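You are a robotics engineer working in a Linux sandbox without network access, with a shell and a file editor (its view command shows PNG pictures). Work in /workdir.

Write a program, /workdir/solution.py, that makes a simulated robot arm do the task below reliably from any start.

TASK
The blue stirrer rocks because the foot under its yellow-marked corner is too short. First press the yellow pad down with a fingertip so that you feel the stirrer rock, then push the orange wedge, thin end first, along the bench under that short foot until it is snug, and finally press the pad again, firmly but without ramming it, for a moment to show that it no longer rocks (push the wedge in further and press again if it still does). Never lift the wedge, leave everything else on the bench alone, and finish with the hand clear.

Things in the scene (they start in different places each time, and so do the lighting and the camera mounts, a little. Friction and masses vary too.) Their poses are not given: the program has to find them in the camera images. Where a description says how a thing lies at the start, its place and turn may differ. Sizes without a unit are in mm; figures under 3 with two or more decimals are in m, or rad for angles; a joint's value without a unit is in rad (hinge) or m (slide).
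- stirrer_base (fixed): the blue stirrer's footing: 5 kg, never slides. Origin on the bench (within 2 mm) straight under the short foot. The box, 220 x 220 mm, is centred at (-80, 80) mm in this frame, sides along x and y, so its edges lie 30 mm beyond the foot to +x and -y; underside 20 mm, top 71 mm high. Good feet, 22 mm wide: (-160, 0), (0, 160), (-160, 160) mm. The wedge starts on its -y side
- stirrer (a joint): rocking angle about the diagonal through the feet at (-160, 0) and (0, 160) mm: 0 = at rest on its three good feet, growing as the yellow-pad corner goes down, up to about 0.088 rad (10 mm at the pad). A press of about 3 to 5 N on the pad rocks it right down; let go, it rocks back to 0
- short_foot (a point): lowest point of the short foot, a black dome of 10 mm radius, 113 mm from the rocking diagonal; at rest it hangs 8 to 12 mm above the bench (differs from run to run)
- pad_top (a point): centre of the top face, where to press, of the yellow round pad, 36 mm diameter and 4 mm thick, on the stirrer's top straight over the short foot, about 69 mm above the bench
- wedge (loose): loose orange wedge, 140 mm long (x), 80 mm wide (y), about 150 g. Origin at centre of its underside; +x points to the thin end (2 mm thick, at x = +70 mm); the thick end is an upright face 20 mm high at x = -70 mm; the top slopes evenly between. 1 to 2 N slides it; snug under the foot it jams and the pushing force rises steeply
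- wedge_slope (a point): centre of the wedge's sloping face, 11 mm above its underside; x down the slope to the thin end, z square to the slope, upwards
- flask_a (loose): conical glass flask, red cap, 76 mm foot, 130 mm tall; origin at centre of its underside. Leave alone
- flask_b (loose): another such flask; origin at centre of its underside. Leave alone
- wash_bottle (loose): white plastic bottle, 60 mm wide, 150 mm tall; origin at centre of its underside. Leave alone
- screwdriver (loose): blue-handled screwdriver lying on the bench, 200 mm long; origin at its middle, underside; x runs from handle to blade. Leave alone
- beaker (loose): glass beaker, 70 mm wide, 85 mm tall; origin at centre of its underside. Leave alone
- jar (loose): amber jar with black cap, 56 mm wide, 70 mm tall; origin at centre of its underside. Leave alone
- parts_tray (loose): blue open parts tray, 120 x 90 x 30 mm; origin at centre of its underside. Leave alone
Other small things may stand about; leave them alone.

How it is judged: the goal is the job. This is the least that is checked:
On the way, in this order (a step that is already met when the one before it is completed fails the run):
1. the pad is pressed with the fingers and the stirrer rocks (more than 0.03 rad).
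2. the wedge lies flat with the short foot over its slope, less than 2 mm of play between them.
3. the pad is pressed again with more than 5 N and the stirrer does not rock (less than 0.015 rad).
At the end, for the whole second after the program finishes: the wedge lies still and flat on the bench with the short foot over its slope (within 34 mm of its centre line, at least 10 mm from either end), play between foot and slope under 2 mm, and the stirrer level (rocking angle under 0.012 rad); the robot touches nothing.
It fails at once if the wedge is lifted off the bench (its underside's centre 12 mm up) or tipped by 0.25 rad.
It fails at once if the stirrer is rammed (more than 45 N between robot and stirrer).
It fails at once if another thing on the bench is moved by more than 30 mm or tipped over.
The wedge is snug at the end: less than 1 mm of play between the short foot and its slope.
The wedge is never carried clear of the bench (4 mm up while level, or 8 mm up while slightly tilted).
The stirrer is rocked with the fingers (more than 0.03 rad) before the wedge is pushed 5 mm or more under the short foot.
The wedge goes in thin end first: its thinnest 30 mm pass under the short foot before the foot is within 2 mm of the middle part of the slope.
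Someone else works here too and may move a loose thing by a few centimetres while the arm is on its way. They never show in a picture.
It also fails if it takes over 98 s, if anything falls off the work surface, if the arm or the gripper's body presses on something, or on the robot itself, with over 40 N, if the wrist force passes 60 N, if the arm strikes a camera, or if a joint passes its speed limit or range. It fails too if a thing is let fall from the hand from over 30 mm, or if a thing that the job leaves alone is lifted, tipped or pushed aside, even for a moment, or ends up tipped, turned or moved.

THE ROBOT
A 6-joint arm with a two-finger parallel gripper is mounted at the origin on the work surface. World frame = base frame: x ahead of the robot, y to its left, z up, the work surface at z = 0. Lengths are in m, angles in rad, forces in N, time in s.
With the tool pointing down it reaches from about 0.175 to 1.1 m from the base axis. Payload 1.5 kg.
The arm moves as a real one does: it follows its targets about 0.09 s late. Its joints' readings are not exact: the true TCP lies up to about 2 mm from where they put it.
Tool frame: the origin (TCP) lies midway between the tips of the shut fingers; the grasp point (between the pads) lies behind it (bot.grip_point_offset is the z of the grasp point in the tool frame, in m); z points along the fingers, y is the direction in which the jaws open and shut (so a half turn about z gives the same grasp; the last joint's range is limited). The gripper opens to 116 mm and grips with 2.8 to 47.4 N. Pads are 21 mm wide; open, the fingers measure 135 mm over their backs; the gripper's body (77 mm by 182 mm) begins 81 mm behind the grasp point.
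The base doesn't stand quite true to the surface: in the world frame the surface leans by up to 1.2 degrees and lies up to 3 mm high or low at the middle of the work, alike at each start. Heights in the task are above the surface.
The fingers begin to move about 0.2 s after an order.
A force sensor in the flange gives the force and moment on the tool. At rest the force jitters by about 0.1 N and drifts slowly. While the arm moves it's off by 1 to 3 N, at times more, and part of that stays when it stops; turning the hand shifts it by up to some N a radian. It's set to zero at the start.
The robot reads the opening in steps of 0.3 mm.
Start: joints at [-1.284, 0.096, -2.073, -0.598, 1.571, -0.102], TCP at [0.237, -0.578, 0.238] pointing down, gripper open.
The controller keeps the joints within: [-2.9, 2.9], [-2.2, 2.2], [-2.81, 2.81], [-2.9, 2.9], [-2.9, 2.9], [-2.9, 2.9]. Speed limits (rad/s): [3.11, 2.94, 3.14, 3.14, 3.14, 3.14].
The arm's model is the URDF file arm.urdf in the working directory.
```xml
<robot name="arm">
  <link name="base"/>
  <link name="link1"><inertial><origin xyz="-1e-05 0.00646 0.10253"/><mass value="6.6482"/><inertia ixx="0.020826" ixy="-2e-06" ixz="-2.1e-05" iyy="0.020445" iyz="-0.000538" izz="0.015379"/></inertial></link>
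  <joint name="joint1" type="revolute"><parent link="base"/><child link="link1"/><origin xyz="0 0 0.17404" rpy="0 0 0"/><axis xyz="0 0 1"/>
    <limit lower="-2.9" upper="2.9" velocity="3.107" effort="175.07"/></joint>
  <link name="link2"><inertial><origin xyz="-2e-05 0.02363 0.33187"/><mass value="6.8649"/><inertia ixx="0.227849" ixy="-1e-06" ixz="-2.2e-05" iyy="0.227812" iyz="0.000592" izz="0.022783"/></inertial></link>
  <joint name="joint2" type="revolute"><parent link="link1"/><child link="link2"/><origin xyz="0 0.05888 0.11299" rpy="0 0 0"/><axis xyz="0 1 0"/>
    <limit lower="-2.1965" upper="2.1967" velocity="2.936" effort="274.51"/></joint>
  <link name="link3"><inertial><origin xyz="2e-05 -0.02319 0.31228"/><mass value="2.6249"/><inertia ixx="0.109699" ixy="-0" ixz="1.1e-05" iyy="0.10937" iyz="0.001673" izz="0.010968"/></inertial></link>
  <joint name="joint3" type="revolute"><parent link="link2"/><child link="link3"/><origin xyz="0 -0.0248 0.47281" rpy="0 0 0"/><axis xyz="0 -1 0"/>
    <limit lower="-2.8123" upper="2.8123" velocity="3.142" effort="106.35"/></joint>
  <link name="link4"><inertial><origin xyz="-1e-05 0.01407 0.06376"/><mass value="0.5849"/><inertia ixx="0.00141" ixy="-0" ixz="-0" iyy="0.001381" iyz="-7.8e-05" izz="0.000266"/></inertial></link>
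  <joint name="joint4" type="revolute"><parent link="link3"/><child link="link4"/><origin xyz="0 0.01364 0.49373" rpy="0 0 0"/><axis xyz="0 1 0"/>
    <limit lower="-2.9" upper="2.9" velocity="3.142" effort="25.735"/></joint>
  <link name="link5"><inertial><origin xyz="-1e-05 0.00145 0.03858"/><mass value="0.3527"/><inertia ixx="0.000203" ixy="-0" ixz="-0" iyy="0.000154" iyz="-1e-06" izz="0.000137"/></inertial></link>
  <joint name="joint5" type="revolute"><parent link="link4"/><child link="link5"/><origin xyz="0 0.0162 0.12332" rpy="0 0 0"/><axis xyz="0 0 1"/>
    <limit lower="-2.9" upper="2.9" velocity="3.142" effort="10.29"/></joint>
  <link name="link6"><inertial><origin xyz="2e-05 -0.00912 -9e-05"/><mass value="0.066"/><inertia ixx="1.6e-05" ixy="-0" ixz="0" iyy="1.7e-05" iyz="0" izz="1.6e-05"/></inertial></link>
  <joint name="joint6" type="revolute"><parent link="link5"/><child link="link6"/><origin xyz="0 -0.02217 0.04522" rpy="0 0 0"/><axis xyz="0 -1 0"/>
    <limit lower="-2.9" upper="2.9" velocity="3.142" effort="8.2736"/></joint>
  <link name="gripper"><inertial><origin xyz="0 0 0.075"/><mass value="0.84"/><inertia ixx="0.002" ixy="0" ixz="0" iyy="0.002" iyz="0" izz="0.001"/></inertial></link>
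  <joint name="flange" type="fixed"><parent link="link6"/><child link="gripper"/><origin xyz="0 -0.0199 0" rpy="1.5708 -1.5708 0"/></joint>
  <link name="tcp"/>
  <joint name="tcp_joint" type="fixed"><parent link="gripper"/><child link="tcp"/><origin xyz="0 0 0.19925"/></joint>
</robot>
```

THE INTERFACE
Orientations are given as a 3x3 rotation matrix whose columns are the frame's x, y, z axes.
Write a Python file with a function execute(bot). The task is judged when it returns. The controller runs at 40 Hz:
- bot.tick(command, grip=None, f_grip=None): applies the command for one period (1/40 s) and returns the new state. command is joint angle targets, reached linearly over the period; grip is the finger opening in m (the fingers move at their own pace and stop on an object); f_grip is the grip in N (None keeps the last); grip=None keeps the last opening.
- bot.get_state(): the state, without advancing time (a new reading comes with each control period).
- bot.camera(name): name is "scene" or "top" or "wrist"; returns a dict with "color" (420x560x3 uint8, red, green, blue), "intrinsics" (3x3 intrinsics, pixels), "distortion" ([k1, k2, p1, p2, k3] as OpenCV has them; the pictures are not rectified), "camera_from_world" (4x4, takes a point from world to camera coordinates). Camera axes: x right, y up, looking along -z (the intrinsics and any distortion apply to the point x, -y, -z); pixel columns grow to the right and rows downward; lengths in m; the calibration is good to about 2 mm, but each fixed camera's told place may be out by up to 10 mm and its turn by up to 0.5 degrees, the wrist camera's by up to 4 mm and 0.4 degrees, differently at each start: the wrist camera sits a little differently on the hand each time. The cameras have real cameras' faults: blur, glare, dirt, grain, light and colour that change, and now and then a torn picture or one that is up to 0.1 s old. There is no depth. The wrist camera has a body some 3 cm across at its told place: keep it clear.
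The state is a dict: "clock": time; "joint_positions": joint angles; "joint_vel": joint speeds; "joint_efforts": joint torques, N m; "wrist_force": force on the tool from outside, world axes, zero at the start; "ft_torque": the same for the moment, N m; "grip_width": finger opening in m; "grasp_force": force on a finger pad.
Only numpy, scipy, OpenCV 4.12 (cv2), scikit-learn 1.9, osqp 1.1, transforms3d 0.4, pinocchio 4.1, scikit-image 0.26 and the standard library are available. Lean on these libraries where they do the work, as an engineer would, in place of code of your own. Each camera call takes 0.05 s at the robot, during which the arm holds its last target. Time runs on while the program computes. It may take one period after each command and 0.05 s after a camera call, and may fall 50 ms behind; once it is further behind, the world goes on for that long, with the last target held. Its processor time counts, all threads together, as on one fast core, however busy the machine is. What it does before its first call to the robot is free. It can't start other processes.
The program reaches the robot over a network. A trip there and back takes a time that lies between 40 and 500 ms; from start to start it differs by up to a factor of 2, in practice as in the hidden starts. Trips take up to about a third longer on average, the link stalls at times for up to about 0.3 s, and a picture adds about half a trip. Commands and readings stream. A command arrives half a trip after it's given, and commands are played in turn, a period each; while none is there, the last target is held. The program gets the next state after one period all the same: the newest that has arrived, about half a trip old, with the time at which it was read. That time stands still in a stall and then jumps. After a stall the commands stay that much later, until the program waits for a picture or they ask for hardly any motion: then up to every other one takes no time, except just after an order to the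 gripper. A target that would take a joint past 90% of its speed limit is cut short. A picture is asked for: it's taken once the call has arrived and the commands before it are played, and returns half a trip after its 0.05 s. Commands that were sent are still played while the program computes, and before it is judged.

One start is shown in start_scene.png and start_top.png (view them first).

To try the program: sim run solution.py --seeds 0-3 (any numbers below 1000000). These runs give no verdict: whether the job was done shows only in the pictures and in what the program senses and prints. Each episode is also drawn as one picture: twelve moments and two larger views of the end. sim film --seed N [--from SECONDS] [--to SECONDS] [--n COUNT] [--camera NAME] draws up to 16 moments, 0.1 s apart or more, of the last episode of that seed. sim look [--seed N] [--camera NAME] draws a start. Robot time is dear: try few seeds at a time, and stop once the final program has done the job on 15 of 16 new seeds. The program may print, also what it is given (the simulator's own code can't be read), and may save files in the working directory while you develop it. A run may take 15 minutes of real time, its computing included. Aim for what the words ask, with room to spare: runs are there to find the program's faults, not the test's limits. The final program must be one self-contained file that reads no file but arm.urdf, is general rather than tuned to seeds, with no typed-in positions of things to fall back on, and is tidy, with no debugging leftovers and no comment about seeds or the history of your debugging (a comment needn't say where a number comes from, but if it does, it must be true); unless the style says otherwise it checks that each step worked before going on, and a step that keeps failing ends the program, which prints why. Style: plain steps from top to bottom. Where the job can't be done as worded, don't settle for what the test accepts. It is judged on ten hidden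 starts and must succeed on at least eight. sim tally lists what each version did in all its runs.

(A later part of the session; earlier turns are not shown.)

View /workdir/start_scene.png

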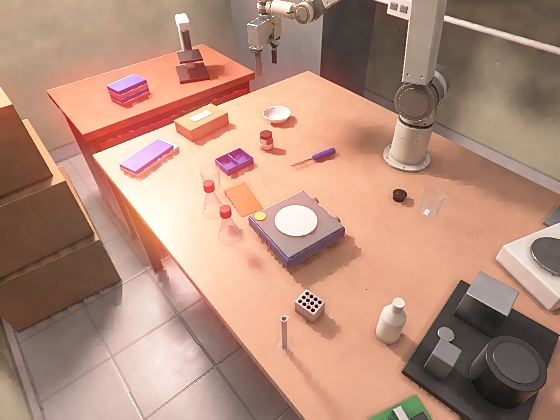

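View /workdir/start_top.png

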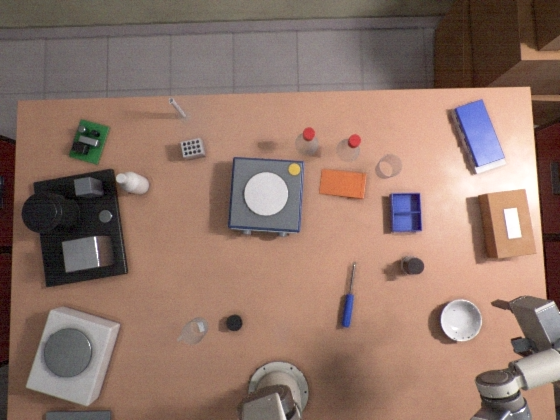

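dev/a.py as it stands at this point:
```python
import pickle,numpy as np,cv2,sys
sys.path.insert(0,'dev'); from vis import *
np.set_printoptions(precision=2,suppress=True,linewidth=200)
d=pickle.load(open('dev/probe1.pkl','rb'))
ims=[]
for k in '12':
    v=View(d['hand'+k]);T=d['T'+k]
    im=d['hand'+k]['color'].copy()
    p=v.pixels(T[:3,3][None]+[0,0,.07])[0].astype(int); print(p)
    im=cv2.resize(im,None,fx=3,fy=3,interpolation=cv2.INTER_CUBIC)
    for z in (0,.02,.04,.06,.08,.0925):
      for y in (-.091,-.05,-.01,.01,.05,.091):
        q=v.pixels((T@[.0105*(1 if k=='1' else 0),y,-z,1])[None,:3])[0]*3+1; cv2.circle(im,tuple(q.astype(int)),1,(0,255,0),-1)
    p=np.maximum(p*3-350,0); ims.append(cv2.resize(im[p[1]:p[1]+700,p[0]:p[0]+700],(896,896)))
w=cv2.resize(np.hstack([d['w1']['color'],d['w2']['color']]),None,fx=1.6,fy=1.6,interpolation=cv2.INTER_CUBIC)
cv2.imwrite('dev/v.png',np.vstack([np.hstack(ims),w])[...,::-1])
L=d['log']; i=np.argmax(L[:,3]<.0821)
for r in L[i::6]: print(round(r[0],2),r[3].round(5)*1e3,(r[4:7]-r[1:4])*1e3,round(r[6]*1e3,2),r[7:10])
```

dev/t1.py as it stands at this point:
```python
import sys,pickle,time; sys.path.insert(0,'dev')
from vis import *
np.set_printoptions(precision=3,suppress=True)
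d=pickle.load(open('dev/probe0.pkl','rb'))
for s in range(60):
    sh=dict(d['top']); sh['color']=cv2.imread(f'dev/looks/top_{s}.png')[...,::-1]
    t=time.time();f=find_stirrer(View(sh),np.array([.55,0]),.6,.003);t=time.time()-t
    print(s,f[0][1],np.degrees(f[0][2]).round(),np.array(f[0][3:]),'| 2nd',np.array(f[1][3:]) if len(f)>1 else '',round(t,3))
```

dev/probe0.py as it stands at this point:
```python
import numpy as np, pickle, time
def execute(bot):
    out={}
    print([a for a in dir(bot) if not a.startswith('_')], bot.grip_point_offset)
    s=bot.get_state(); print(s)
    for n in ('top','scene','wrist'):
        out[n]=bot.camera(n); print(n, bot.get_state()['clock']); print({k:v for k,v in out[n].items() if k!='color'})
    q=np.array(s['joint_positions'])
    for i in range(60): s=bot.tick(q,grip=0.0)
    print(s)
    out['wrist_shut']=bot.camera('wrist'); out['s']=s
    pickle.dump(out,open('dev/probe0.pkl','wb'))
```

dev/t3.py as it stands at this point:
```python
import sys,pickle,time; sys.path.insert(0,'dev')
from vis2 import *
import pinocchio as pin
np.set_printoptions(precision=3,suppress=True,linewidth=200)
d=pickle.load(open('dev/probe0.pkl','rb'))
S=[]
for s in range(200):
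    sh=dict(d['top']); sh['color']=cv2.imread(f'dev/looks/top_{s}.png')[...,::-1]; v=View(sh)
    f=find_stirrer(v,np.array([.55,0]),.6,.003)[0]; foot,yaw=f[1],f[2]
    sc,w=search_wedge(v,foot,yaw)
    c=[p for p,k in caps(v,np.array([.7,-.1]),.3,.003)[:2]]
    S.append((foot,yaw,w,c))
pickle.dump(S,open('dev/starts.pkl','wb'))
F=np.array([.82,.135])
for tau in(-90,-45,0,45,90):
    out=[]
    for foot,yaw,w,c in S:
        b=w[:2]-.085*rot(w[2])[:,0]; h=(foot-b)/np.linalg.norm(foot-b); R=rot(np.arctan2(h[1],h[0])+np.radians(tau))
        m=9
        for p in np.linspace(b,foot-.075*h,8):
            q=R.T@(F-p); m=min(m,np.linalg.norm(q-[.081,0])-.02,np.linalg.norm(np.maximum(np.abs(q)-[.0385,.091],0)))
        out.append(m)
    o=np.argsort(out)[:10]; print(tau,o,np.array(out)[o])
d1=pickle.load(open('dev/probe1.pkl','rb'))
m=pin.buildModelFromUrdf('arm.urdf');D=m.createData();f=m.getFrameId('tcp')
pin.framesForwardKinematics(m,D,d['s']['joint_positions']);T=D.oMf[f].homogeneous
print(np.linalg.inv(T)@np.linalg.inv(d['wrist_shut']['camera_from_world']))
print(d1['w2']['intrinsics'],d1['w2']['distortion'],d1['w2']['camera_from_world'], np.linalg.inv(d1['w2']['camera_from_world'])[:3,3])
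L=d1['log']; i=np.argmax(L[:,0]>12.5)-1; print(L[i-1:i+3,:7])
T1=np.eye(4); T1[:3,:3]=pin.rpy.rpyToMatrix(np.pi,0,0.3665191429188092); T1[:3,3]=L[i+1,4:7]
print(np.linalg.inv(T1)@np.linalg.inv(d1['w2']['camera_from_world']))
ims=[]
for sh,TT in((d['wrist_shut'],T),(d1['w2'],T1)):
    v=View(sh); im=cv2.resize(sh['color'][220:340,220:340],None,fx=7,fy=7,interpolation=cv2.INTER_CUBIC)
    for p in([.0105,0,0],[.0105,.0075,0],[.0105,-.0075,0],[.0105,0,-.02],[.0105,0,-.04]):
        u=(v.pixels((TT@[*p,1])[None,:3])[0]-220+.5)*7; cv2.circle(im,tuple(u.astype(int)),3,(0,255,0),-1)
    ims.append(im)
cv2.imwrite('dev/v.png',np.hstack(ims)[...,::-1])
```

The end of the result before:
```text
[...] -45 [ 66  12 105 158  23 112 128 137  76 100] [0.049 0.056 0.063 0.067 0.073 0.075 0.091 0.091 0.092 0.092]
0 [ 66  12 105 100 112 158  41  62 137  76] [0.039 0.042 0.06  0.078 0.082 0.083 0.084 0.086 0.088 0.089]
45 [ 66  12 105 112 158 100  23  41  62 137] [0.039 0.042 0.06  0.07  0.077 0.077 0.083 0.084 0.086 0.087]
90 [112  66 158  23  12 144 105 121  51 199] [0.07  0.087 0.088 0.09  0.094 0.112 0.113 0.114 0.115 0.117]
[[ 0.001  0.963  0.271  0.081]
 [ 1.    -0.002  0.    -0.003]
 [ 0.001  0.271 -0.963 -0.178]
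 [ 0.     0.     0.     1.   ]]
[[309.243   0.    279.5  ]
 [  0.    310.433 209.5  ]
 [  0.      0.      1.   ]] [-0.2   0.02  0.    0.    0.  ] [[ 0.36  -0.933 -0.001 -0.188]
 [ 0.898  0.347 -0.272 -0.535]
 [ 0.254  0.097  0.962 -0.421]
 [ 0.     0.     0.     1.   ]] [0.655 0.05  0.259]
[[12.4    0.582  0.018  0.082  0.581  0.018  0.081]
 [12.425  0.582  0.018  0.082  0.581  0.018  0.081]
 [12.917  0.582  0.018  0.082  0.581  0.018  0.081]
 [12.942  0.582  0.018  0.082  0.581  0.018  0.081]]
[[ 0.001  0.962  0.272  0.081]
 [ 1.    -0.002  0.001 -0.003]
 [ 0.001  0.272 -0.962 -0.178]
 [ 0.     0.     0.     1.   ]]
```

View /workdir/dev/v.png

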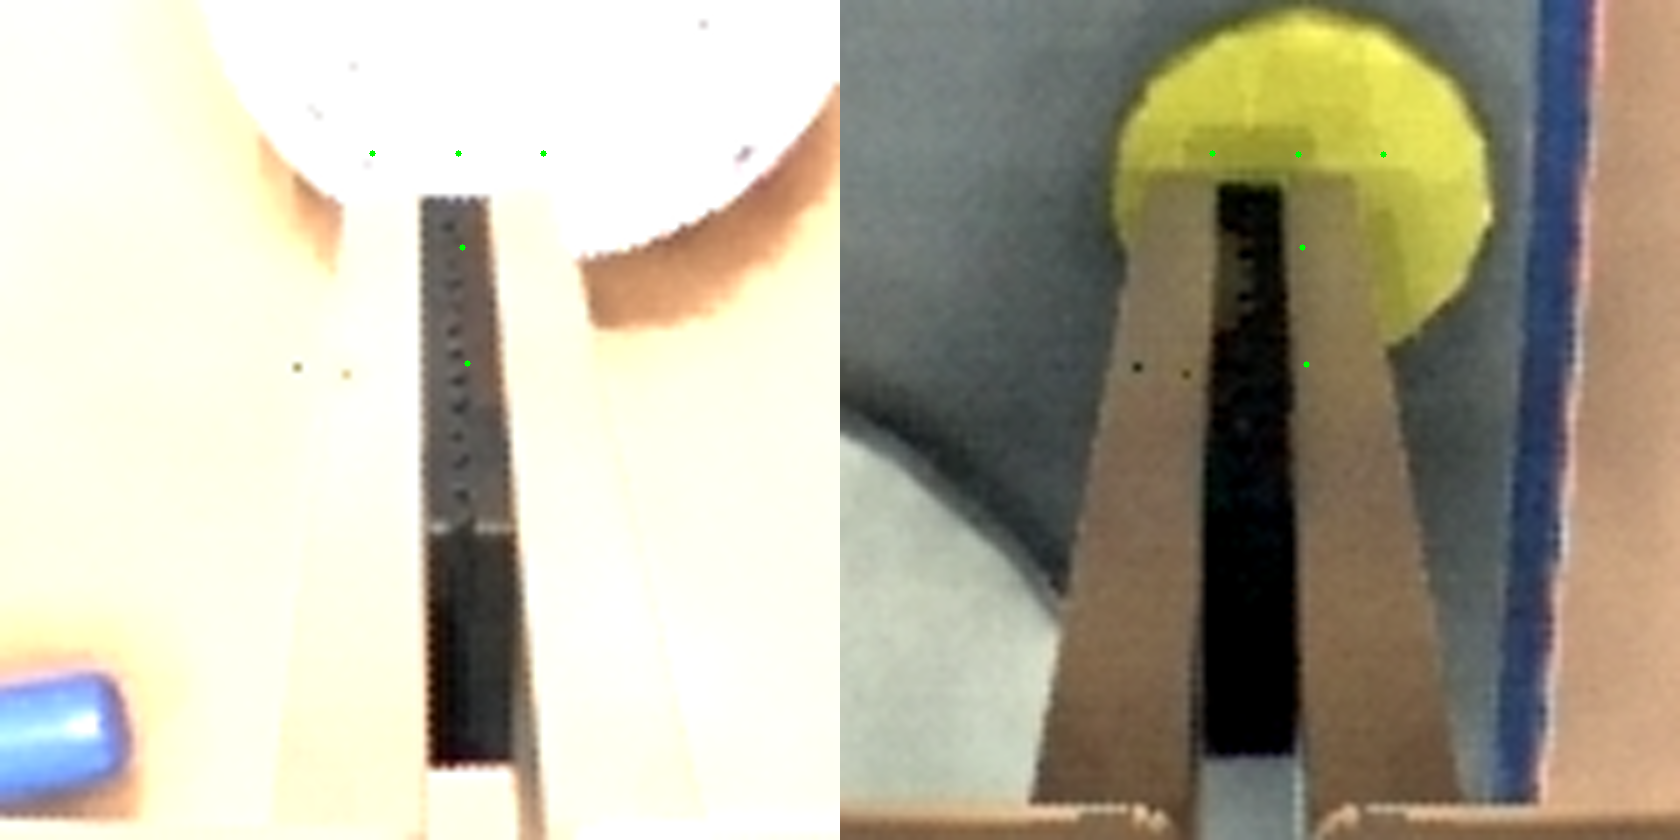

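```bash
cd /workdir; cat > solution.py <<'E'
"""Stops the stirrer rocking: feel it rock, push the wedge under its short foot, press again.

All touching is done with the shut fingers. Lengths are in m, angles in rad, forces in N.
"""
from dataclasses import dataclass
from itertools import product

import cv2
import numpy as np
import pinocchio as pin
from scipy.ndimage import gaussian_filter1d, map_coordinates, median_filter
from scipy.optimize import least_squares
from scipy.special import softmax
from skimage.feature import peak_local_max

PERIOD = 1 / 40
UP = np.array([0.0, 0.0, 1.0])

# The stirrer, in its own frame (origin under the short foot)
PAD_HEIGHT, PAD_RADIUS = 0.069, 0.018
BOX_CENTRE, BOX_HALF, BOX_HEIGHTS = np.array([-0.080, 0.080]), 0.110, (0.020, 0.071)
ROCK_ARM = 0.113                          # from the short foot to the rocking diagonal

# The wedge and the flasks
WEDGE_LENGTH, WEDGE_WIDTH, WEDGE_THICK, WEDGE_THIN = 0.140, 0.080, 0.020, 0.002
CAP_HEIGHT = 0.125
FLASK_SPHERES = np.array([[0.010, 0.038], [0.040, 0.032], [0.070, 0.025],
                          [0.095, 0.020], [0.115, 0.020]])          # height, radius

# The hand, in the tool frame; boxes are (lowest corner, highest corner)
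FINGERS = np.array([[-0.0105, -0.0105, -0.0925], [0.0105, 0.0105, 0.0]])
BODY = np.array([[-0.0385, -0.091, -0.200], [0.0385, 0.091, -0.0925]])
FINGERTIPS = np.array([[-0.009, -0.009, -0.009], [0.009, 0.009, 0.0]])
STRIP_END = np.array([0.0075, 0.0, 0.0])  # where the camera sees the black finger pads end

# Pressing
CREEP = 0.004                             # m/s, wherever a hard stop is expected
TOUCH_FORCE, FIRM_FORCE = 1.5, 9.0
ROCKS, STEADY = 0.005, 0.0012             # travel of the pad under a press

# Pushing
PUSH_HEIGHT, PEEK_HEIGHT, TRAVEL_HEIGHT, SURVEY_HEIGHT = 0.011, 0.035, 0.160, 0.220
STANDOFF = 0.005                          # between fingers and wedge before a stroke
FREE_DEPTH = 0.036                        # the wedge goes this far under the foot without touching it
STROKE = 0.025
MAX_OFFSET = 0.030                        # of the fingers from the middle of the thick end
TURN_AREA = 0.006                         # the wedge turns by offset * stroke / TURN_AREA
JAM_FORCES = (8.0, 14.0)                  # first try, second try


class Failure(Exception):
    """A step did not work and the job ends."""


# ---------------------------------------------------------------- geometry

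def rot(angle):
    return np.array([[np.cos(angle), -np.sin(angle)], [np.sin(angle), np.cos(angle)]])


def unit(angle):
    return np.array([np.cos(angle), np.sin(angle)])


def hand_rotation(yaw, lean):
    """The tool pointing down with its x axis at `yaw`, leant about the jaw axis."""
    return pin.rpy.rpyToMatrix(np.pi, lean, yaw)


def box_corners(box):
    return np.array(list(product(*box.T)))


@dataclass
class Stirrer:
    foot: np.ndarray
    yaw: float
    bench: float = 0.0                    # height of the bench beside it

    def place(self, x, y):
        return self.foot + rot(self.yaw) @ [x, y]

    def corners(self):
        square = product(*np.c_[BOX_CENTRE - BOX_HALF, BOX_CENTRE + BOX_HALF])
        return np.array([[*self.place(*xy), self.bench + z] for xy, z in product(square, BOX_HEIGHTS)])


@dataclass
class Wedge:
    centre: np.ndarray
    yaw: float                            # from the thick end to the thin end

    @property
    def heel(self):
        """The middle of the thick end."""
        return self.centre - unit(self.yaw) * WEDGE_LENGTH / 2

    def depth(self, foot):
        """How far the thin end is past the foot."""
        return WEDGE_LENGTH - (foot - self.heel) @ unit(self.yaw)

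    def miss(self, foot):
        """How far the foot is to the left of the centre line."""
        return (foot - self.heel) @ unit(self.yaw + np.pi / 2)

    def aim(self, foot):
        """The heading that would put the centre line under the foot."""
        return self.yaw + np.arctan2(self.miss(foot), WEDGE_LENGTH - self.depth(foot))

    def moved(self, shift, turn=0.0):
        """The wedge after its heel has moved by `shift` and it has turned about the heel."""
        return Wedge(self.heel + shift + unit(self.yaw + turn) * WEDGE_LENGTH / 2, self.yaw + turn)


# ---------------------------------------------------------------- the arm

class Arm:
    """Straight-line moves of the shut fingers, with or without an eye on the force."""

    def __init__(self, bot):
        self.model = pin.buildModelFromUrdf("arm.urdf")
        self.data = self.model.createData()
        self.frame = self.model.getFrameId("tcp")
        self.bot = bot
        self.state = bot.get_state()
        self.q = np.array(self.state["joint_positions"], float)
        start = self.tool()
        self.pos = start.translation.copy()
        self.posture = np.array([np.arctan2(start.rotation[1, 0], start.rotation[0, 0]), 0.0])
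        self.camera_error = np.zeros(3)   # true minus told place of the wrist camera, tool frame

    def tool(self, q=None):
        """The tool's pose at `q`, or at the newest joint reading."""
        q = self.state["joint_positions"] if q is None else q
        pin.framesForwardKinematics(self.model, self.data, np.asarray(q, float))
        return self.data.oMf[self.frame].copy()

    def step(self, pos, posture):
        goal = pin.SE3(hand_rotation(*posture), pos)
        q = self.q.copy()
        for _ in range(3):
            error = pin.log6(self.tool(q).actInv(goal)).vector
            q += np.linalg.solve(pin.computeFrameJacobian(self.model, self.data, q, self.frame), error)
        if np.any(np.abs(q) > self.model.upperPositionLimit - 0.02) or np.abs(q - self.q).max() > 0.07:
            raise Failure("the arm cannot reach the pose it needs")
        self.q, self.pos, self.posture = q, pos, posture
        self.state = self.bot.tick(q, grip=0.0, f_grip=30.0)

    def hold(self, seconds):
        for _ in range(round(seconds / PERIOD)):
            self.step(self.pos, self.posture)

    def move(self, goal, posture=None, speed=0.25):
        """A smooth move at a mean speed of at most `speed`; `posture` is (yaw, lean)."""
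        start, old = self.pos, self.posture
        new = old if posture is None else np.array(posture, float)
        length = np.linalg.norm(goal - start)
        seconds = max(length / speed, 3 * np.sqrt(length), np.abs(new - old).max() / 0.9, 0.2)
        for t in np.linspace(0, 1, round(seconds / PERIOD) + 1)[1:]:
            s = t ** 3 * (10 - 15 * t + 6 * t ** 2)
            self.step(start + s * (goal - start), old + s * (new - old))

    def rise(self, z, speed=0.25):
        self.move(np.r_[self.pos[:2], z], speed=speed)

    def resting_force(self):
        """Waits until the readings show the arm at rest on its target, and averages the force."""
        forces = []
        for _ in range(round(2.0 / PERIOD)):
            self.hold(PERIOD)
            forces.append(self.state["wrist_force"])
            if (np.linalg.norm(self.tool().translation - self.pos) > 0.002
                    or np.abs(self.state["joint_vel"]).max() > 0.015):
                forces = forces[-1:]
            if len(forces) == 8:
                break
        return np.mean(forces, axis=0)

    def feel(self, shift, speed, axis, limit, dwell=0.0):
        """Moves by `shift` until the force against `axis` passes `limit`, then waits for `dwell`.

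        Returns the fingertips' positions and that force, one per period. The move pauses
        while no new readings come, so that a stalled link does not add to the overshoot.
        """
        zero = self.resting_force()
        start, length = self.pos, np.linalg.norm(shift)
        tips, forces = [], []

        def advance(pos):
            before = self.state["clock"]
            self.step(pos, self.posture)
            tips.append(self.tool().translation)
            forces.append((zero - self.state["wrist_force"]) @ axis)
            return self.state["clock"] > before

        done, fresh = 0.0, True
        while done < length and (len(forces) < 2 or min(forces[-2:]) < limit):
            if fresh:
                done = min(done + speed * PERIOD, length)
            fresh = advance(start + shift * done / length)
        for _ in range(round(dwell / PERIOD)):
            advance(self.pos)
        return np.array(tips), median_filter(forces, 5, mode="nearest")

    def look(self):
        """A wrist picture, taken at rest."""
        self.hold(0.3)
        shot = self.bot.camera("wrist")
        self.hold(PERIOD)
        tool = self.tool()
        return View(shot, tool.rotation @ self.camera_error, tool)


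# ---------------------------------------------------------------- seeing

class View:
    """A picture with its calibration; `tool` is the hand's pose when it is a wrist picture."""

    def __init__(self, shot, camera_error=(0.0, 0.0, 0.0), tool=None):
        self.rgb = shot["color"].astype(np.float32)
        self.intrinsics = np.array(shot["intrinsics"], float)
        self.distortion = np.array(shot["distortion"], float)
        told = np.diag([1.0, -1.0, -1.0]) @ np.array(shot["camera_from_world"])[:3]
        self.eye = -told[:, :3].T @ told[:, 3] + camera_error
        self.camera_from_world = np.c_[told[:, :3], -told[:, :3] @ self.eye]
        self.tool = tool

    def plan(self, centre, z, half, step, yaw=0.0):
        """The picture redrawn to scale on the level plane `z`: red, green and blue images,
        and the 2x3 map from (column, row, 1) to world x, y."""
        n = round(half / step)
        to_world = np.c_[rot(yaw) * step, centre - rot(yaw) @ [n * step, n * step]]
        homography = self.camera_from_world @ np.vstack([to_world, [0, 0, z], [0, 0, 1]])
        maps = cv2.initUndistortRectifyMap(self.intrinsics, self.distortion, np.linalg.inv(homography),
                                           np.eye(3), (2 * n + 1, 2 * n + 1), cv2.CV_32FC1)
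        outside = np.median(self.rgb[::8, ::8], axis=(0, 1)).tolist()
        return cv2.split(cv2.remap(self.rgb, *maps, cv2.INTER_LINEAR, borderValue=outside)), to_world

    def cast(self, points, z):
        """Where the lines of sight through `points` meet the level plane `z`."""
        rays = points - self.eye
        return self.eye[:2] + rays[..., :2] * (z - self.eye[2]) / rays[..., 2:]


def blur(image, sigma):
    return cv2.GaussianBlur(image, (0, 0), sigma)


def sample(image, pixels):
    return map_coordinates(image, [pixels[..., 1], pixels[..., 0]], order=1, mode="nearest")


def warmth(red, blue):
    """High on the wedge, middling on the bench, low on the stirrer's rim, at any exposure."""
    return (red - blue) / (red + blue + 30)


def find_stirrer(view, centre, half, step):
    """Looks for a yellow disc in the corner of a blue-rimmed square."""
    (red, green, blue), to_world = view.plan(centre, PAD_HEIGHT, half, step)
    yellow = np.minimum(red, green) - blue
    radius = PAD_RADIUS / step
    n = round(1.45 * radius)
    ring = cv2.circle(np.zeros((2 * n + 1, 2 * n + 1), np.uint8), (n, n), n, 1)
    inner = blur(yellow, 0.4 * radius)
    spot = inner - cv2.dilate(blur(yellow, 0.15 * radius), ring)

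    warm = warmth(red, blue)
    yaws = np.radians(np.arange(-180.0, 180.0))
    along, one = np.linspace(-0.9, 0.9, 15), np.ones(15)
    square = np.vstack([np.c_[along, one], np.c_[along, -one], np.c_[one, along], np.c_[-one, along]])
    outlines = [np.einsum("ijy,nj->yni", rot(yaws), BOX_CENTRE + size * square) / step
                for size in (BOX_HALF - 0.003, BOX_HALF + 0.015)]
    best, stirrer = 0.0, None
    for row, col in peak_local_max(spot, min_distance=n, threshold_abs=12, num_peaks=5):
        disc = yellow[row - n:row + n + 1, col - n:col + n + 1] > inner[row, col] - spot[row, col] / 2
        pixel = np.argwhere(disc).mean(axis=0)[::-1] + [col - n, row - n]
        rim = (sample(warm, pixel + outlines[1]) - sample(warm, pixel + outlines[0])).mean(axis=1)
        if rim.max() > 0.05 and rim.max() * spot[row, col] > best:
            best = rim.max() * spot[row, col]
            stirrer = Stirrer(to_world @ [*pixel, 1], yaws[rim.argmax()])
    return stirrer


def find_camera_error(view):
    """Compares where the shut fingers' black pads end in the picture with where they should."""
    step, tool = 0.00025, view.tool
    end = tool.act(STRIP_END)
    yaw = np.arctan2(tool.rotation[1, 0], tool.rotation[0, 0])
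    colours, to_world = view.plan(end[:2], end[2], 0.018, step, yaw)
    template = np.ones((49, 61), np.float32)
    template[12:37, :41] = 0
    brightness = np.log(np.max(colours, axis=0) + 40)
    _, match, _, (col, row) = cv2.minMaxLoc(cv2.matchTemplate(brightness, template, cv2.TM_CCOEFF_NORMED))
    if match < 0.6:
        return None
    seen = to_world @ [col + 40.5, row + 24, 1]
    return tool.rotation.T @ np.r_[end[:2] - seen, 0.0]


def search_wedge(view, stirrer):
    """The best-fitting orange rectangle on the stirrer's -y side, to within a few mm."""
    step, best, wedge = 0.0025, -np.inf, None
    size = np.array([55, 31])
    for yaw in stirrer.yaw + np.pi / 2 + np.radians(np.arange(-48, 49, 4)):
        (red, _, blue), to_world = view.plan(stirrer.place(0, -0.14), stirrer.bench + 0.011, 0.2, step, yaw)
        warm = warmth(red, blue)
        warm = np.maximum(warm, np.median(warm))
        score = (cv2.blur(warm, size) - cv2.blur(warm, size + 10))[32:-32, 32:-32]
        _, value, _, (col, row) = cv2.minMaxLoc(score)
        if value > best:
            best, wedge = value, Wedge(to_world @ [col + 32, row + 32, 1], yaw)
    return wedge


def fit_wedge(view, stirrer, wedge):
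    """Refines a wedge pose on the edges of its outline. Returns None if the outline isn't there."""
    step = 0.0007
    (red, _, blue), to_world = view.plan(wedge.centre, stirrer.bench, 0.14, step)
    warm = blur(warmth(red, blue), 1.0)

    def pixels(points):
        return (view.cast(points, stirrer.bench) - to_world[:, 2]) / step

    hidden = np.zeros(warm.shape, np.uint8)
    for corners in (stirrer.corners(), box_corners(FINGERS) @ view.tool.rotation.T + view.tool.translation):
        cv2.fillConvexPoly(hidden, cv2.convexHull(pixels(corners).astype(np.int32)), 1)
    hidden = cv2.dilate(hidden, np.ones((9, 9), np.uint8)).astype(np.float32)

    # Points on the left side, the right side, the thick end and the thin end
    count = 30
    along, one = np.linspace(-0.92, 0.92, count), np.ones(count)
    outline = np.vstack([np.c_[along, one], np.c_[along, -one], np.c_[-one, along], np.c_[one, along]])
    outline *= [WEDGE_LENGTH / 2, WEDGE_WIDTH / 2]
    outward = np.repeat([[0, 1], [0, -1], [-1, 0], [1, 0]], count, axis=0)
    top = np.interp(outline[:, 0], [-WEDGE_LENGTH / 2, WEDGE_LENGTH / 2], [WEDGE_THICK, WEDGE_THIN])

    for reach in (0.016, 0.012, 0.008, 0.008):
        arms, normals = outline @ rot(wedge.yaw).T, outward @ rot(wedge.yaw).T
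        faces_camera = np.sum((view.eye[:2] - wedge.centre - arms) * normals, axis=1) > 0
        points = np.c_[wedge.centre + arms, stirrer.bench + np.where(faces_camera, 0.0, top)]
        offsets = np.arange(-reach, reach + 1e-6, 0.0004)
        lines = pixels(points[:, None] + offsets[:, None] * np.c_[normals, np.zeros(len(normals))][:, None])
        seen = sample(hidden, lines) == 0
        drop = -gaussian_filter1d(sample(warm, lines), 2, axis=1, order=1) * seen
        use = seen[:, len(offsets) // 2]
        if use.sum() < count:
            return None
        edge = offsets[drop.argmax(axis=1)]
        # Unknowns: shift in x and y, turn, and a swelling of the outline that is held near zero
        model = np.c_[normals, arms[:, 0] * normals[:, 1] - arms[:, 1] * normals[:, 0], np.ones(len(arms))]
        change = least_squares(lambda p: np.r_[(model @ p - edge)[use], 2 * p[3]], np.zeros(4),
                               loss="cauchy", f_scale=reach / 8, x_scale=[1, 1, 20, 1]).x
        wedge = Wedge(wedge.centre + change[:2], wedge.yaw + change[2])

    agrees = (use & (np.abs(model @ change - edge) < 0.0015)).reshape(4, count).sum(axis=1)
    if agrees.sum() < 0.5 * use.sum() or min(agrees[0], agrees[1], agrees[2] + agrees[3]) < 3:
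        return None
    return wedge


def find_flasks(view, stirrer, wedge):
    """The places of the red caps near the wedge."""
    step = 0.003
    z = stirrer.bench + CAP_HEIGHT
    (red, green, blue), to_world = view.plan(wedge.heel, z, 0.27, step)
    redness = (red - np.maximum(green, blue) - np.abs(green - blue)) / (red + 30)
    redness = np.maximum(redness, np.median(redness))
    spot = blur(redness, 0.008 / step) - blur(redness, 0.03 / step)
    flasks = []
    for row, col in peak_local_max(spot, min_distance=13, threshold_abs=0.07, exclude_border=False):
        cap = to_world @ [col, row, 1]
        on_wedge = rot(-wedge.yaw) @ (view.cast(np.r_[cap, z], stirrer.bench + 0.011) - wedge.centre)
        if np.any(np.abs(on_wedge) > [WEDGE_LENGTH / 2, WEDGE_WIDTH / 2]):
            flasks.append(cap)
    return flasks[:2]


def keep_trying(attempt, complaint):
    for _ in range(3):
        result = attempt()
        if result is not None:
            return result
    raise Failure(complaint)


def see_wedge(arm, stirrer, expected=None):
    """Finds the wedge in a new wrist picture, where it is expected or else anywhere."""
    def attempt():
        view = arm.look()
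        wedge = ((expected and fit_wedge(view, stirrer, expected))
                 or fit_wedge(view, stirrer, search_wedge(view, stirrer)))
        return wedge and (wedge, view)

    return keep_trying(attempt, "the wedge cannot be made out in the wrist camera")


# ---------------------------------------------------------------- planning the pushes

def steering_offset(wedge, foot):
    """Where to push on the thick end, left of its middle, to turn the wedge towards the foot."""
    return np.clip((wedge.yaw - wedge.aim(foot)) * TURN_AREA / STROKE, -MAX_OFFSET, MAX_OFFSET)


def behind(wedge, stirrer, posture, offset):
    """The tool position just short of touching the thick end at `offset` from its middle."""
    tips = (box_corners(FINGERTIPS) @ hand_rotation(*posture).T)[:, :2] @ rot(wedge.yaw)
    leading = softmax(tips[:, 0] / 0.002) @ tips[:, 1]
    local = [-tips[:, 0].max() - STANDOFF, np.clip(offset - leading, -MAX_OFFSET, MAX_OFFSET)]
    return np.r_[wedge.heel + rot(wedge.yaw) @ local, stirrer.bench + PUSH_HEIGHT]


def clearance(wedge, stirrer, flasks, posture, offset, length):
    """The least gap between the hand and a flask during a stroke."""
    if not flasks:
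        return np.inf
    shift = np.r_[unit(wedge.aim(stirrer.foot)) * length, 0.0]
    path = behind(wedge, stirrer, posture, offset) + np.linspace(0, 1, 8)[:, None] * shift
    spheres = np.array([[*xy, stirrer.bench + z, r] for xy in flasks for z, r in FLASK_SPHERES])
    local = (spheres[:, :3] - path[:, None]) @ hand_rotation(*posture)
    return min((np.linalg.norm(local - np.clip(local, *box), axis=-1) - spheres[:, 3]).min()
               for box in (FINGERS, BODY))


def choose_posture(wedge, stirrer, flasks):
    """The hand's yaw and lean for the push: upright, with its long body in line with the wedge,
    unless another posture keeps it further from a flask."""
    foot = stirrer.foot
    lengthwise = wedge.aim(foot) - np.pi / 2
    bearing = np.arctan2(wedge.heel[1], wedge.heel[0])
    strokes = [(0.0, 0.08 - wedge.depth(foot)), (steering_offset(wedge, foot), 2 * STROKE)]

    def merit(option):
        turn, lean = option
        gaps = [min(clearance(wedge, stirrer, flasks, (lengthwise + turn, lean), *s), 0.03) for s in strokes]
        return sum(gaps) - 0.006 * abs(turn) - 0.05 * abs(lean)

    turns = [t for t in np.radians(np.arange(-45, 166, 15)) if abs(lengthwise + t - bearing) < 2.5]
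    turn, lean = max(product(turns, (0.0, 0.2, -0.2)), key=merit)
    posture = np.array([lengthwise + turn, lean])
    if clearance(wedge, stirrer, flasks, posture, *strokes[0]) < 0.002:
        raise Failure("a flask leaves the hand no room behind the wedge")
    return posture


def safe_offset(wedge, stirrer, flasks, posture):
    """As much of the steering offset as the flasks leave room for."""
    for offset in steering_offset(wedge, stirrer.foot) * np.array([1.0, 0.75, 0.5, 0.25]):
        if clearance(wedge, stirrer, flasks, posture, offset, STROKE) > 0.008:
            return offset
    return 0.0


# ---------------------------------------------------------------- the steps

def press_direction(stirrer):
    """The way the pad moves, per unit of descent: outwards too, as it is well above the pivot."""
    return np.r_[unit(stirrer.yaw - np.pi / 4) * PAD_HEIGHT / ROCK_ARM, -1.0]


def go_over_pad(arm, stirrer, gap):
    pad = np.r_[stirrer.foot, stirrer.bench + PAD_HEIGHT]
    arm.move(pad - gap * press_direction(stirrer), (stirrer.yaw, 0.0), speed=0.08)


def locate_stirrer(arm):
    """Finds the stirrer from above, then from close by; ends with the fingertips over the pad."""
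    rough = keep_trying(lambda: find_stirrer(View(arm.bot.camera("top")), np.array([0.55, 0.0]), 0.6, 0.003),
                        "the stirrer cannot be made out in the top camera")
    arm.move(np.r_[rough.place(-0.06, -0.01), TRAVEL_HEIGHT + 0.02], (rough.yaw, 0.0))
    stirrer = keep_trying(lambda: find_stirrer(arm.look(), rough.foot, 0.3, 0.0015),
                          "the stirrer cannot be made out in the wrist camera")
    if np.linalg.norm(stirrer.foot - rough.foot) > 0.04:
        raise Failure("the top and wrist cameras disagree about the stirrer")
    stirrer.yaw = rough.yaw
    go_over_pad(arm, stirrer, 0.013)
    arm.camera_error = keep_trying(lambda: find_camera_error(arm.look()),
                                   "the fingertips cannot be made out in the wrist camera")
    stirrer.foot = stirrer.foot + (arm.tool().rotation @ arm.camera_error)[:2]
    return stirrer


def press_pad(arm, stirrer, gap, dwell):
    """Presses firmly from `gap` above the pad and lets go. Returns the height at which the pad
    was touched, how far it gave way, and the force that it was held down with."""
    go_over_pad(arm, stirrer, gap)
    start = arm.pos
    tips, forces = arm.feel(press_direction(stirrer) * (gap + 0.028), CREEP, -UP, FIRM_FORCE, dwell)
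    arm.move(start, speed=0.03)
    if forces.max() < FIRM_FORCE - 1:
        raise Failure("the fingers met no firm stop on the pad")
    firm = np.argmax(forces >= FIRM_FORCE - 1)
    light = np.flatnonzero(forces[:firm] < TOUCH_FORCE)
    touched = tips[light[-1] if len(light) else 0, 2]
    return touched, touched - tips[firm, 2], forces[-1]


def get_behind_wedge(arm, stirrer, expected):
    """Looks at the wedge and the flasks and lowers the fingers behind the thick end.
    Starts over if the wedge has been moved meanwhile or the fingers land on something."""
    for _ in range(3):
        arm.rise(max(arm.pos[2], stirrer.bench + 0.10))
        arm.move(np.r_[stirrer.place(0, -0.14), stirrer.bench + SURVEY_HEIGHT], (stirrer.yaw, 0.0))
        planned, view = see_wedge(arm, stirrer, expected)
        flasks = find_flasks(view, stirrer, planned)
        posture = choose_posture(planned, stirrer, flasks)
        spot = behind(planned, stirrer, posture, safe_offset(planned, stirrer, flasks, posture))
        arm.move(np.r_[spot[:2], stirrer.bench + TRAVEL_HEIGHT], posture)
        arm.rise(stirrer.bench + PEEK_HEIGHT, speed=0.07)
        wedge, _ = see_wedge(arm, stirrer, planned)
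        if np.linalg.norm(wedge.heel - planned.heel) < 0.010:
            spot = behind(wedge, stirrer, posture, safe_offset(wedge, stirrer, flasks, posture))
            arm.move(np.r_[spot[:2], arm.pos[2]])
            _, forces = arm.feel(spot - arm.pos, 0.015, -UP, 5.0, dwell=0.5)
            if forces[-1] < 5.0:
                return wedge, flasks
        arm.rise(stirrer.bench + TRAVEL_HEIGHT, speed=0.1)
        expected = wedge
    raise Failure("the fingers could not be lowered behind the wedge")


def line_up(arm, stirrer, wedge, offset):
    """Backs off the thick end and shifts along it to `offset`."""
    spot = behind(wedge, stirrer, arm.posture, offset)
    ahead = np.r_[unit(wedge.yaw), 0.0]
    arm.move(arm.pos - ahead * max((arm.pos - spot) @ ahead, 0.0))
    arm.move(spot, speed=0.04)


def steer_under_foot(arm, stirrer, wedge, flasks):
    """Pushes in short strokes, off centre as needed, until the thin end is under the foot."""
    foot = stirrer.foot
    for _ in range(10):
        left = FREE_DEPTH - wedge.depth(foot)
        if left < 0.006:
            return wedge
        offset = safe_offset(wedge, stirrer, flasks, arm.posture)
        length = min(left, STROKE if abs(wedge.miss(foot)) > 0.005 else 2 * STROKE)
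        heading = unit(wedge.aim(foot))
        line_up(arm, stirrer, wedge, offset)
        ahead = np.r_[heading, 0.0]
        _, forces = arm.feel(ahead * (STANDOFF + length), 0.025, ahead, JAM_FORCES[0])
        if forces[-1] > JAM_FORCES[0]:
            raise Failure("the wedge is blocked before it reaches the foot")
        wedge, _ = see_wedge(arm, stirrer, wedge.moved(heading * length, -offset * length / TURN_AREA))
        print(f"wedge {wedge.depth(foot) * 1e3:.0f} mm under the foot, "
              f"{wedge.miss(foot) * 1e3:.0f} mm off its centre line")
    raise Failure("the wedge does not get under the foot")


def push_snug(arm, stirrer, wedge, jam_force):
    """Pushes straight at the foot until the wedge jams, and checks where it ended up."""
    foot = stirrer.foot
    if abs(wedge.miss(foot)) > 0.028:
        raise Failure("the wedge could not be steered under the foot")
    line_up(arm, stirrer, wedge, 0.0)
    ahead = np.r_[unit(wedge.aim(foot)), 0.0]
    start = arm.pos
    tips, forces = arm.feel(ahead * (STANDOFF + 0.100 - wedge.depth(foot)), CREEP, ahead, jam_force, dwell=0.5)
    arm.move(arm.pos - ahead * 0.015)
    if forces.max() < jam_force - 1:
        raise Failure("the wedge did not jam under the foot")
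    arm.rise(stirrer.bench + PEEK_HEIGHT)
    wedge, _ = see_wedge(arm, stirrer, wedge.moved(ahead[:2] * ((tips[-1] - start) @ ahead - STANDOFF)))
    print(f"wedge jammed at {forces.max():.0f} N, {wedge.depth(foot) * 1e3:.0f} mm under the foot, "
          f"{wedge.miss(foot) * 1e3:.0f} mm off its centre line")
    if abs(wedge.miss(foot)) > 0.030 or not 0.030 < wedge.depth(foot) < 0.110:
        raise Failure("the wedge jammed without the foot being on its slope")
    return wedge


def stop_the_rocking(arm):
    # 1. Find the stirrer.
    stirrer = locate_stirrer(arm)

    # 2. Press the pad and feel the stirrer rock. The touch also gives the bench's height.
    touched, travel, force = press_pad(arm, stirrer, gap=0.013, dwell=0.0)
    print(f"first press: the pad went down {travel * 1e3:.1f} mm")
    if travel < ROCKS:
        raise Failure("the stirrer did not rock under the first press")
    stirrer.bench = touched - PAD_HEIGHT

    wedge = None
    for jam_force in JAM_FORCES:
        # 3. Push the wedge under the short foot until it is snug.
        wedge, flasks = get_behind_wedge(arm, stirrer, wedge)
        wedge = steer_under_foot(arm, stirrer, wedge, flasks)
        wedge = push_snug(arm, stirrer, wedge, jam_force)

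        # 4. Press the pad again; if it still gives, push the wedge in further.
        arm.rise(stirrer.bench + 0.10)
        arm.move(np.r_[stirrer.foot, arm.pos[2]], (stirrer.yaw, 0.0))
        _, travel, force = press_pad(arm, stirrer, gap=0.006, dwell=1.0)
        print(f"test press: the pad went down {travel * 1e3:.1f} mm and was held with {force:.0f} N")
        if travel < STEADY:
            return
    raise Failure("the stirrer still rocks")


def execute(bot):
    arm = Arm(bot)
    try:
        stop_the_rocking(arm)
        print("done: the stirrer no longer rocks")
    except Failure as reason:
        print(f"stopped: {reason}")

    # 5. Take the hand clear.
    arm.rise(max(arm.pos[2], SURVEY_HEIGHT), speed=0.12)
    arm.hold(0.5)
E
cat > dev/rec.py <<'E'


# ---- development recorder
import pickle as _pk, time as _t, os as _os
_execute = execute
class _Rec:
    def __init__(s, bot): s.b=bot; s.ticks=[]; s.shots=[]; s.grip_point_offset=bot.grip_point_offset
    def get_state(s): return s.b.get_state()
    def tick(s,q,**k):
        st=s.b.tick(q,**k); s.ticks.append(np.r_[st['clock'],q,st['joint_positions'],st['wrist_force'],st['ft_torque']]); return st
    def camera(s,n):
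        c=s.b.camera(n); s.shots.append((n,len(s.ticks),c)); return c
_calls=[]
def _spy(name):
    f=globals()[name]
    def g(*a,**k):
        r=f(*a,**k)
        import copy
        _calls.append((name,len(_R.ticks),len(_R.shots)-1,[_plain(x) for x in a],_plain(r))); return r
    globals()[name]=g
def _plain(x):
    if isinstance(x,View): return ('view',x.eye.copy(),None if x.tool is None else x.tool.homogeneous.copy())
    if isinstance(x,Stirrer): return ('stirrer',x.foot.copy(),x.yaw,x.bench)
    if isinstance(x,Wedge): return ('wedge',x.centre.copy(),x.yaw)
    if isinstance(x,Arm): return None
    if isinstance(x,(tuple,list)): return [_plain(y) for y in x]
    return x
for _n in 'find_stirrer find_camera_error search_wedge fit_wedge find_flasks choose_posture safe_offset press_pad push_snug line_up'.split(): _spy(_n)
def execute(bot):
    global _R
    _R=_Rec(bot)
    try:
        _execute(_R)
        if '_extra' in globals(): _extra(_R)
    finally:
        fn='dev/rec/%d.pkl'%_t.time_ns(); print(fn)
        _pk.dump(dict(ticks=np.array(_R.ticks),shots=_R.shots,calls=_calls),open(fn,'wb'))
E
mkdir -p dev/rec
cat > dev/t4.py <<'E'
import sys,pickle,time; sys.path.insert(0,'.')
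from solution import *
np.set_printoptions(precision=4,suppress=True,linewidth=200)
d=pickle.load(open('dev/probe1.pkl','rb')); d0=pickle.load(open('dev/probe0.pkl','rb'))
TC=np.array([[ 0.0015,0.9626,0.2708,0.0809],[1,-0.0016,0.0004,-0.0033],[0.0008,0.2708,-0.9626,-0.1776],[0,0,0,1]])
def V(sh): 
    T=np.linalg.inv(sh['camera_from_world'])@np.linalg.inv(TC); return View(sh,tool=pin.SE3(T))
print(find_stirrer(View(d['top']),np.array([.55,0]),.6,.003))
st=find_stirrer(V(d['w1']),np.array([.58,0.02]),.3,.0015);print(st); st.bench=.002
print(find_camera_error(V(d['w2'])),find_camera_error(V(d['w1'])),find_camera_error(V(d0['wrist_shut'])))
for k in('w1','w2'):
    t=time.process_time();w=search_wedge(V(d[k]),st);t1=time.process_time();w2=fit_wedge(V(d[k]),st,w);t2=time.process_time()
    fl=find_flasks(V(d[k]),st,w2); t3=time.process_time(); p=choose_posture(w2,st,fl); t4=time.process_time()
    print(w,w2,fl,p,t1-t,t2-t1,t3-t2,t4-t3)
S=pickle.load(open('dev/starts.pkl','rb')); C=[]
for s,(foot,yaw,w,c) in enumerate(S):
    st=Stirrer(foot,yaw); w=Wedge(w[:2],w[2])
    try: p=choose_posture(w,st,c)
    except Failure as e: print(s,e); continue
    o=safe_offset(w,st,c,p); cl=clearance(w,st,c,p,o,.025); C.append(cl)
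    tr=np.degrees(p[0]-w.aim(foot))+90
    if abs(tr)>1 or p[1] or cl<.02: print(s,'turn',round(tr),'lean',p[1],'off',round(o,3),round(steering_offset(w,foot),3),'clear',round(cl,3),round(clearance(w,st,c,p,0,.1),3),'miss',round(w.miss(foot),3))
E
python3 dev/t4.py
```

```text
Stirrer(foot=array([0.5796, 0.0294]), yaw=np.float64(0.3665191429188092), bench=0.0)
Stirrer(foot=array([0.5818, 0.0182]), yaw=np.float64(0.3490658503988659), bench=0.0)
[-0.0001  0.004  -0.    ] [0.0001 0.004  0.    ] [ 0.0011  0.0002 -0.    ]
Wedge(centre=array([ 0.6263, -0.104 ]), yaw=np.float64(1.9198621771937625)) Wedge(centre=array([ 0.6254, -0.1032]), yaw=np.float64(1.9520521368913832)) [array([ 0.7505, -0.2252]), array([ 0.7835, -0.0812])] [-0.166  0.   ] 0.06130984900000014 0.07165868700000022 0.006505379000000033 0.011773280999999969
Wedge(centre=array([ 0.6278, -0.1008]), yaw=np.float64(1.9198621771937625)) Wedge(centre=array([ 0.6268, -0.1011]), yaw=np.float64(1.9452115872483022)) [array([ 0.7934, -0.0793])] [0.3657 0.    ] 0.058719454999999865 0.025443850000000268 0.004975143999999876 0.013433350000000122
1 turn -30 lean 0.0 off 0.006 0.006 clear 0.039 0.034 miss -0.005
7 turn -15 lean 0.0 off -0.03 -0.03 clear 0.03 0.056 miss 0.024
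9 turn 0 lean -0.2 off -0.021 -0.021 clear 0.014 0.035 miss 0.019
16 turn -30 lean 0.0 off 0.03 0.03 clear 0.05 0.025 miss -0.03
22 turn -15 lean 0.0 off -0.03 -0.03 clear 0.035 0.032 miss 0.029
50 turn -15 lean 0.0 off -0.015 -0.015 clear 0.034 0.048 miss 0.012
55 turn -45 lean 0.0 off -0.023 -0.023 clear 0.03 0.047 miss 0.019
60 turn -45 lean 0.0 off -0.005 -0.005 clear 0.026 0.03 miss 0.004
62 a flask leaves the hand no room behind the wedge
66 turn -30 lean 0.0 off -0.026 -0.026 clear 0.03 0.02 miss 0.023
69 turn -45 lean -0.2 off -0.013 -0.017 clear 0.01 0.02 miss 0.015
72 turn 75 lean -0.2 off 0.018 0.018 clear 0.167 0.09 miss -0.017
84 turn -45 lean 0.0 off -0.019 -0.019 clear 0.026 0.04 miss 0.015
86 turn -45 lean 0.0 off -0.024 -0.024 clear 0.034 0.053 miss 0.02
97 turn 15 lean 0.0 off -0.015 -0.02 clear 0.011 0.002 miss 0.016
99 turn -45 lean 0.0 off -0.011 -0.011 clear 0.034 0.042 miss 0.01
105 turn -45 lean 0.0 off 0.026 0.026 clear 0.058 0.041 miss -0.022
120 turn 75 lean 0.2 off 0.0 -0.003 clear 0.002 0.002 miss 0.003
128 turn -15 lean -0.2 off -0.013 -0.013 clear 0.031 0.044 miss 0.009
132 turn 0 lean -0.2 off -0.005 -0.005 clear 0.028 0.032 miss 0.004
137 turn 90 lean 0.2 off 0.0 -0.0 clear 0.005 0.005 miss 0.0
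140 turn 60 lean 0.0 off -0.006 -0.006 clear 0.014 0.012 miss 0.005
143 turn -30 lean 0.0 off -0.03 -0.03 clear 0.038 0.062 miss 0.028
144 turn -15 lean -0.2 off 0.03 0.03 clear 0.053 0.03 miss -0.03
155 turn 60 lean 0.0 off -0.021 -0.021 clear 0.023 0.018 miss 0.017
158 turn 60 lean 0.2 off -0.029 -0.029 clear 0.044 0.034 miss 0.027
163 turn -45 lean 0.0 off -0.001 -0.001 clear 0.039 0.04 miss 0.001
168 turn -45 lean 0.0 off 0.008 0.008 clear 0.028 0.022 miss -0.007
176 turn -45 lean -0.2 off 0.005 0.005 clear 0.031 0.028 miss -0.005
190 turn 90 lean 0.2 off -0.02 -0.02 clear 0.021 0.023 miss 0.018
197 a flask leaves the hand no room behind the wedge
199 turn -15 lean 0.0 off -0.029 -0.029 clear 0.034 0.06 miss 0.026
```

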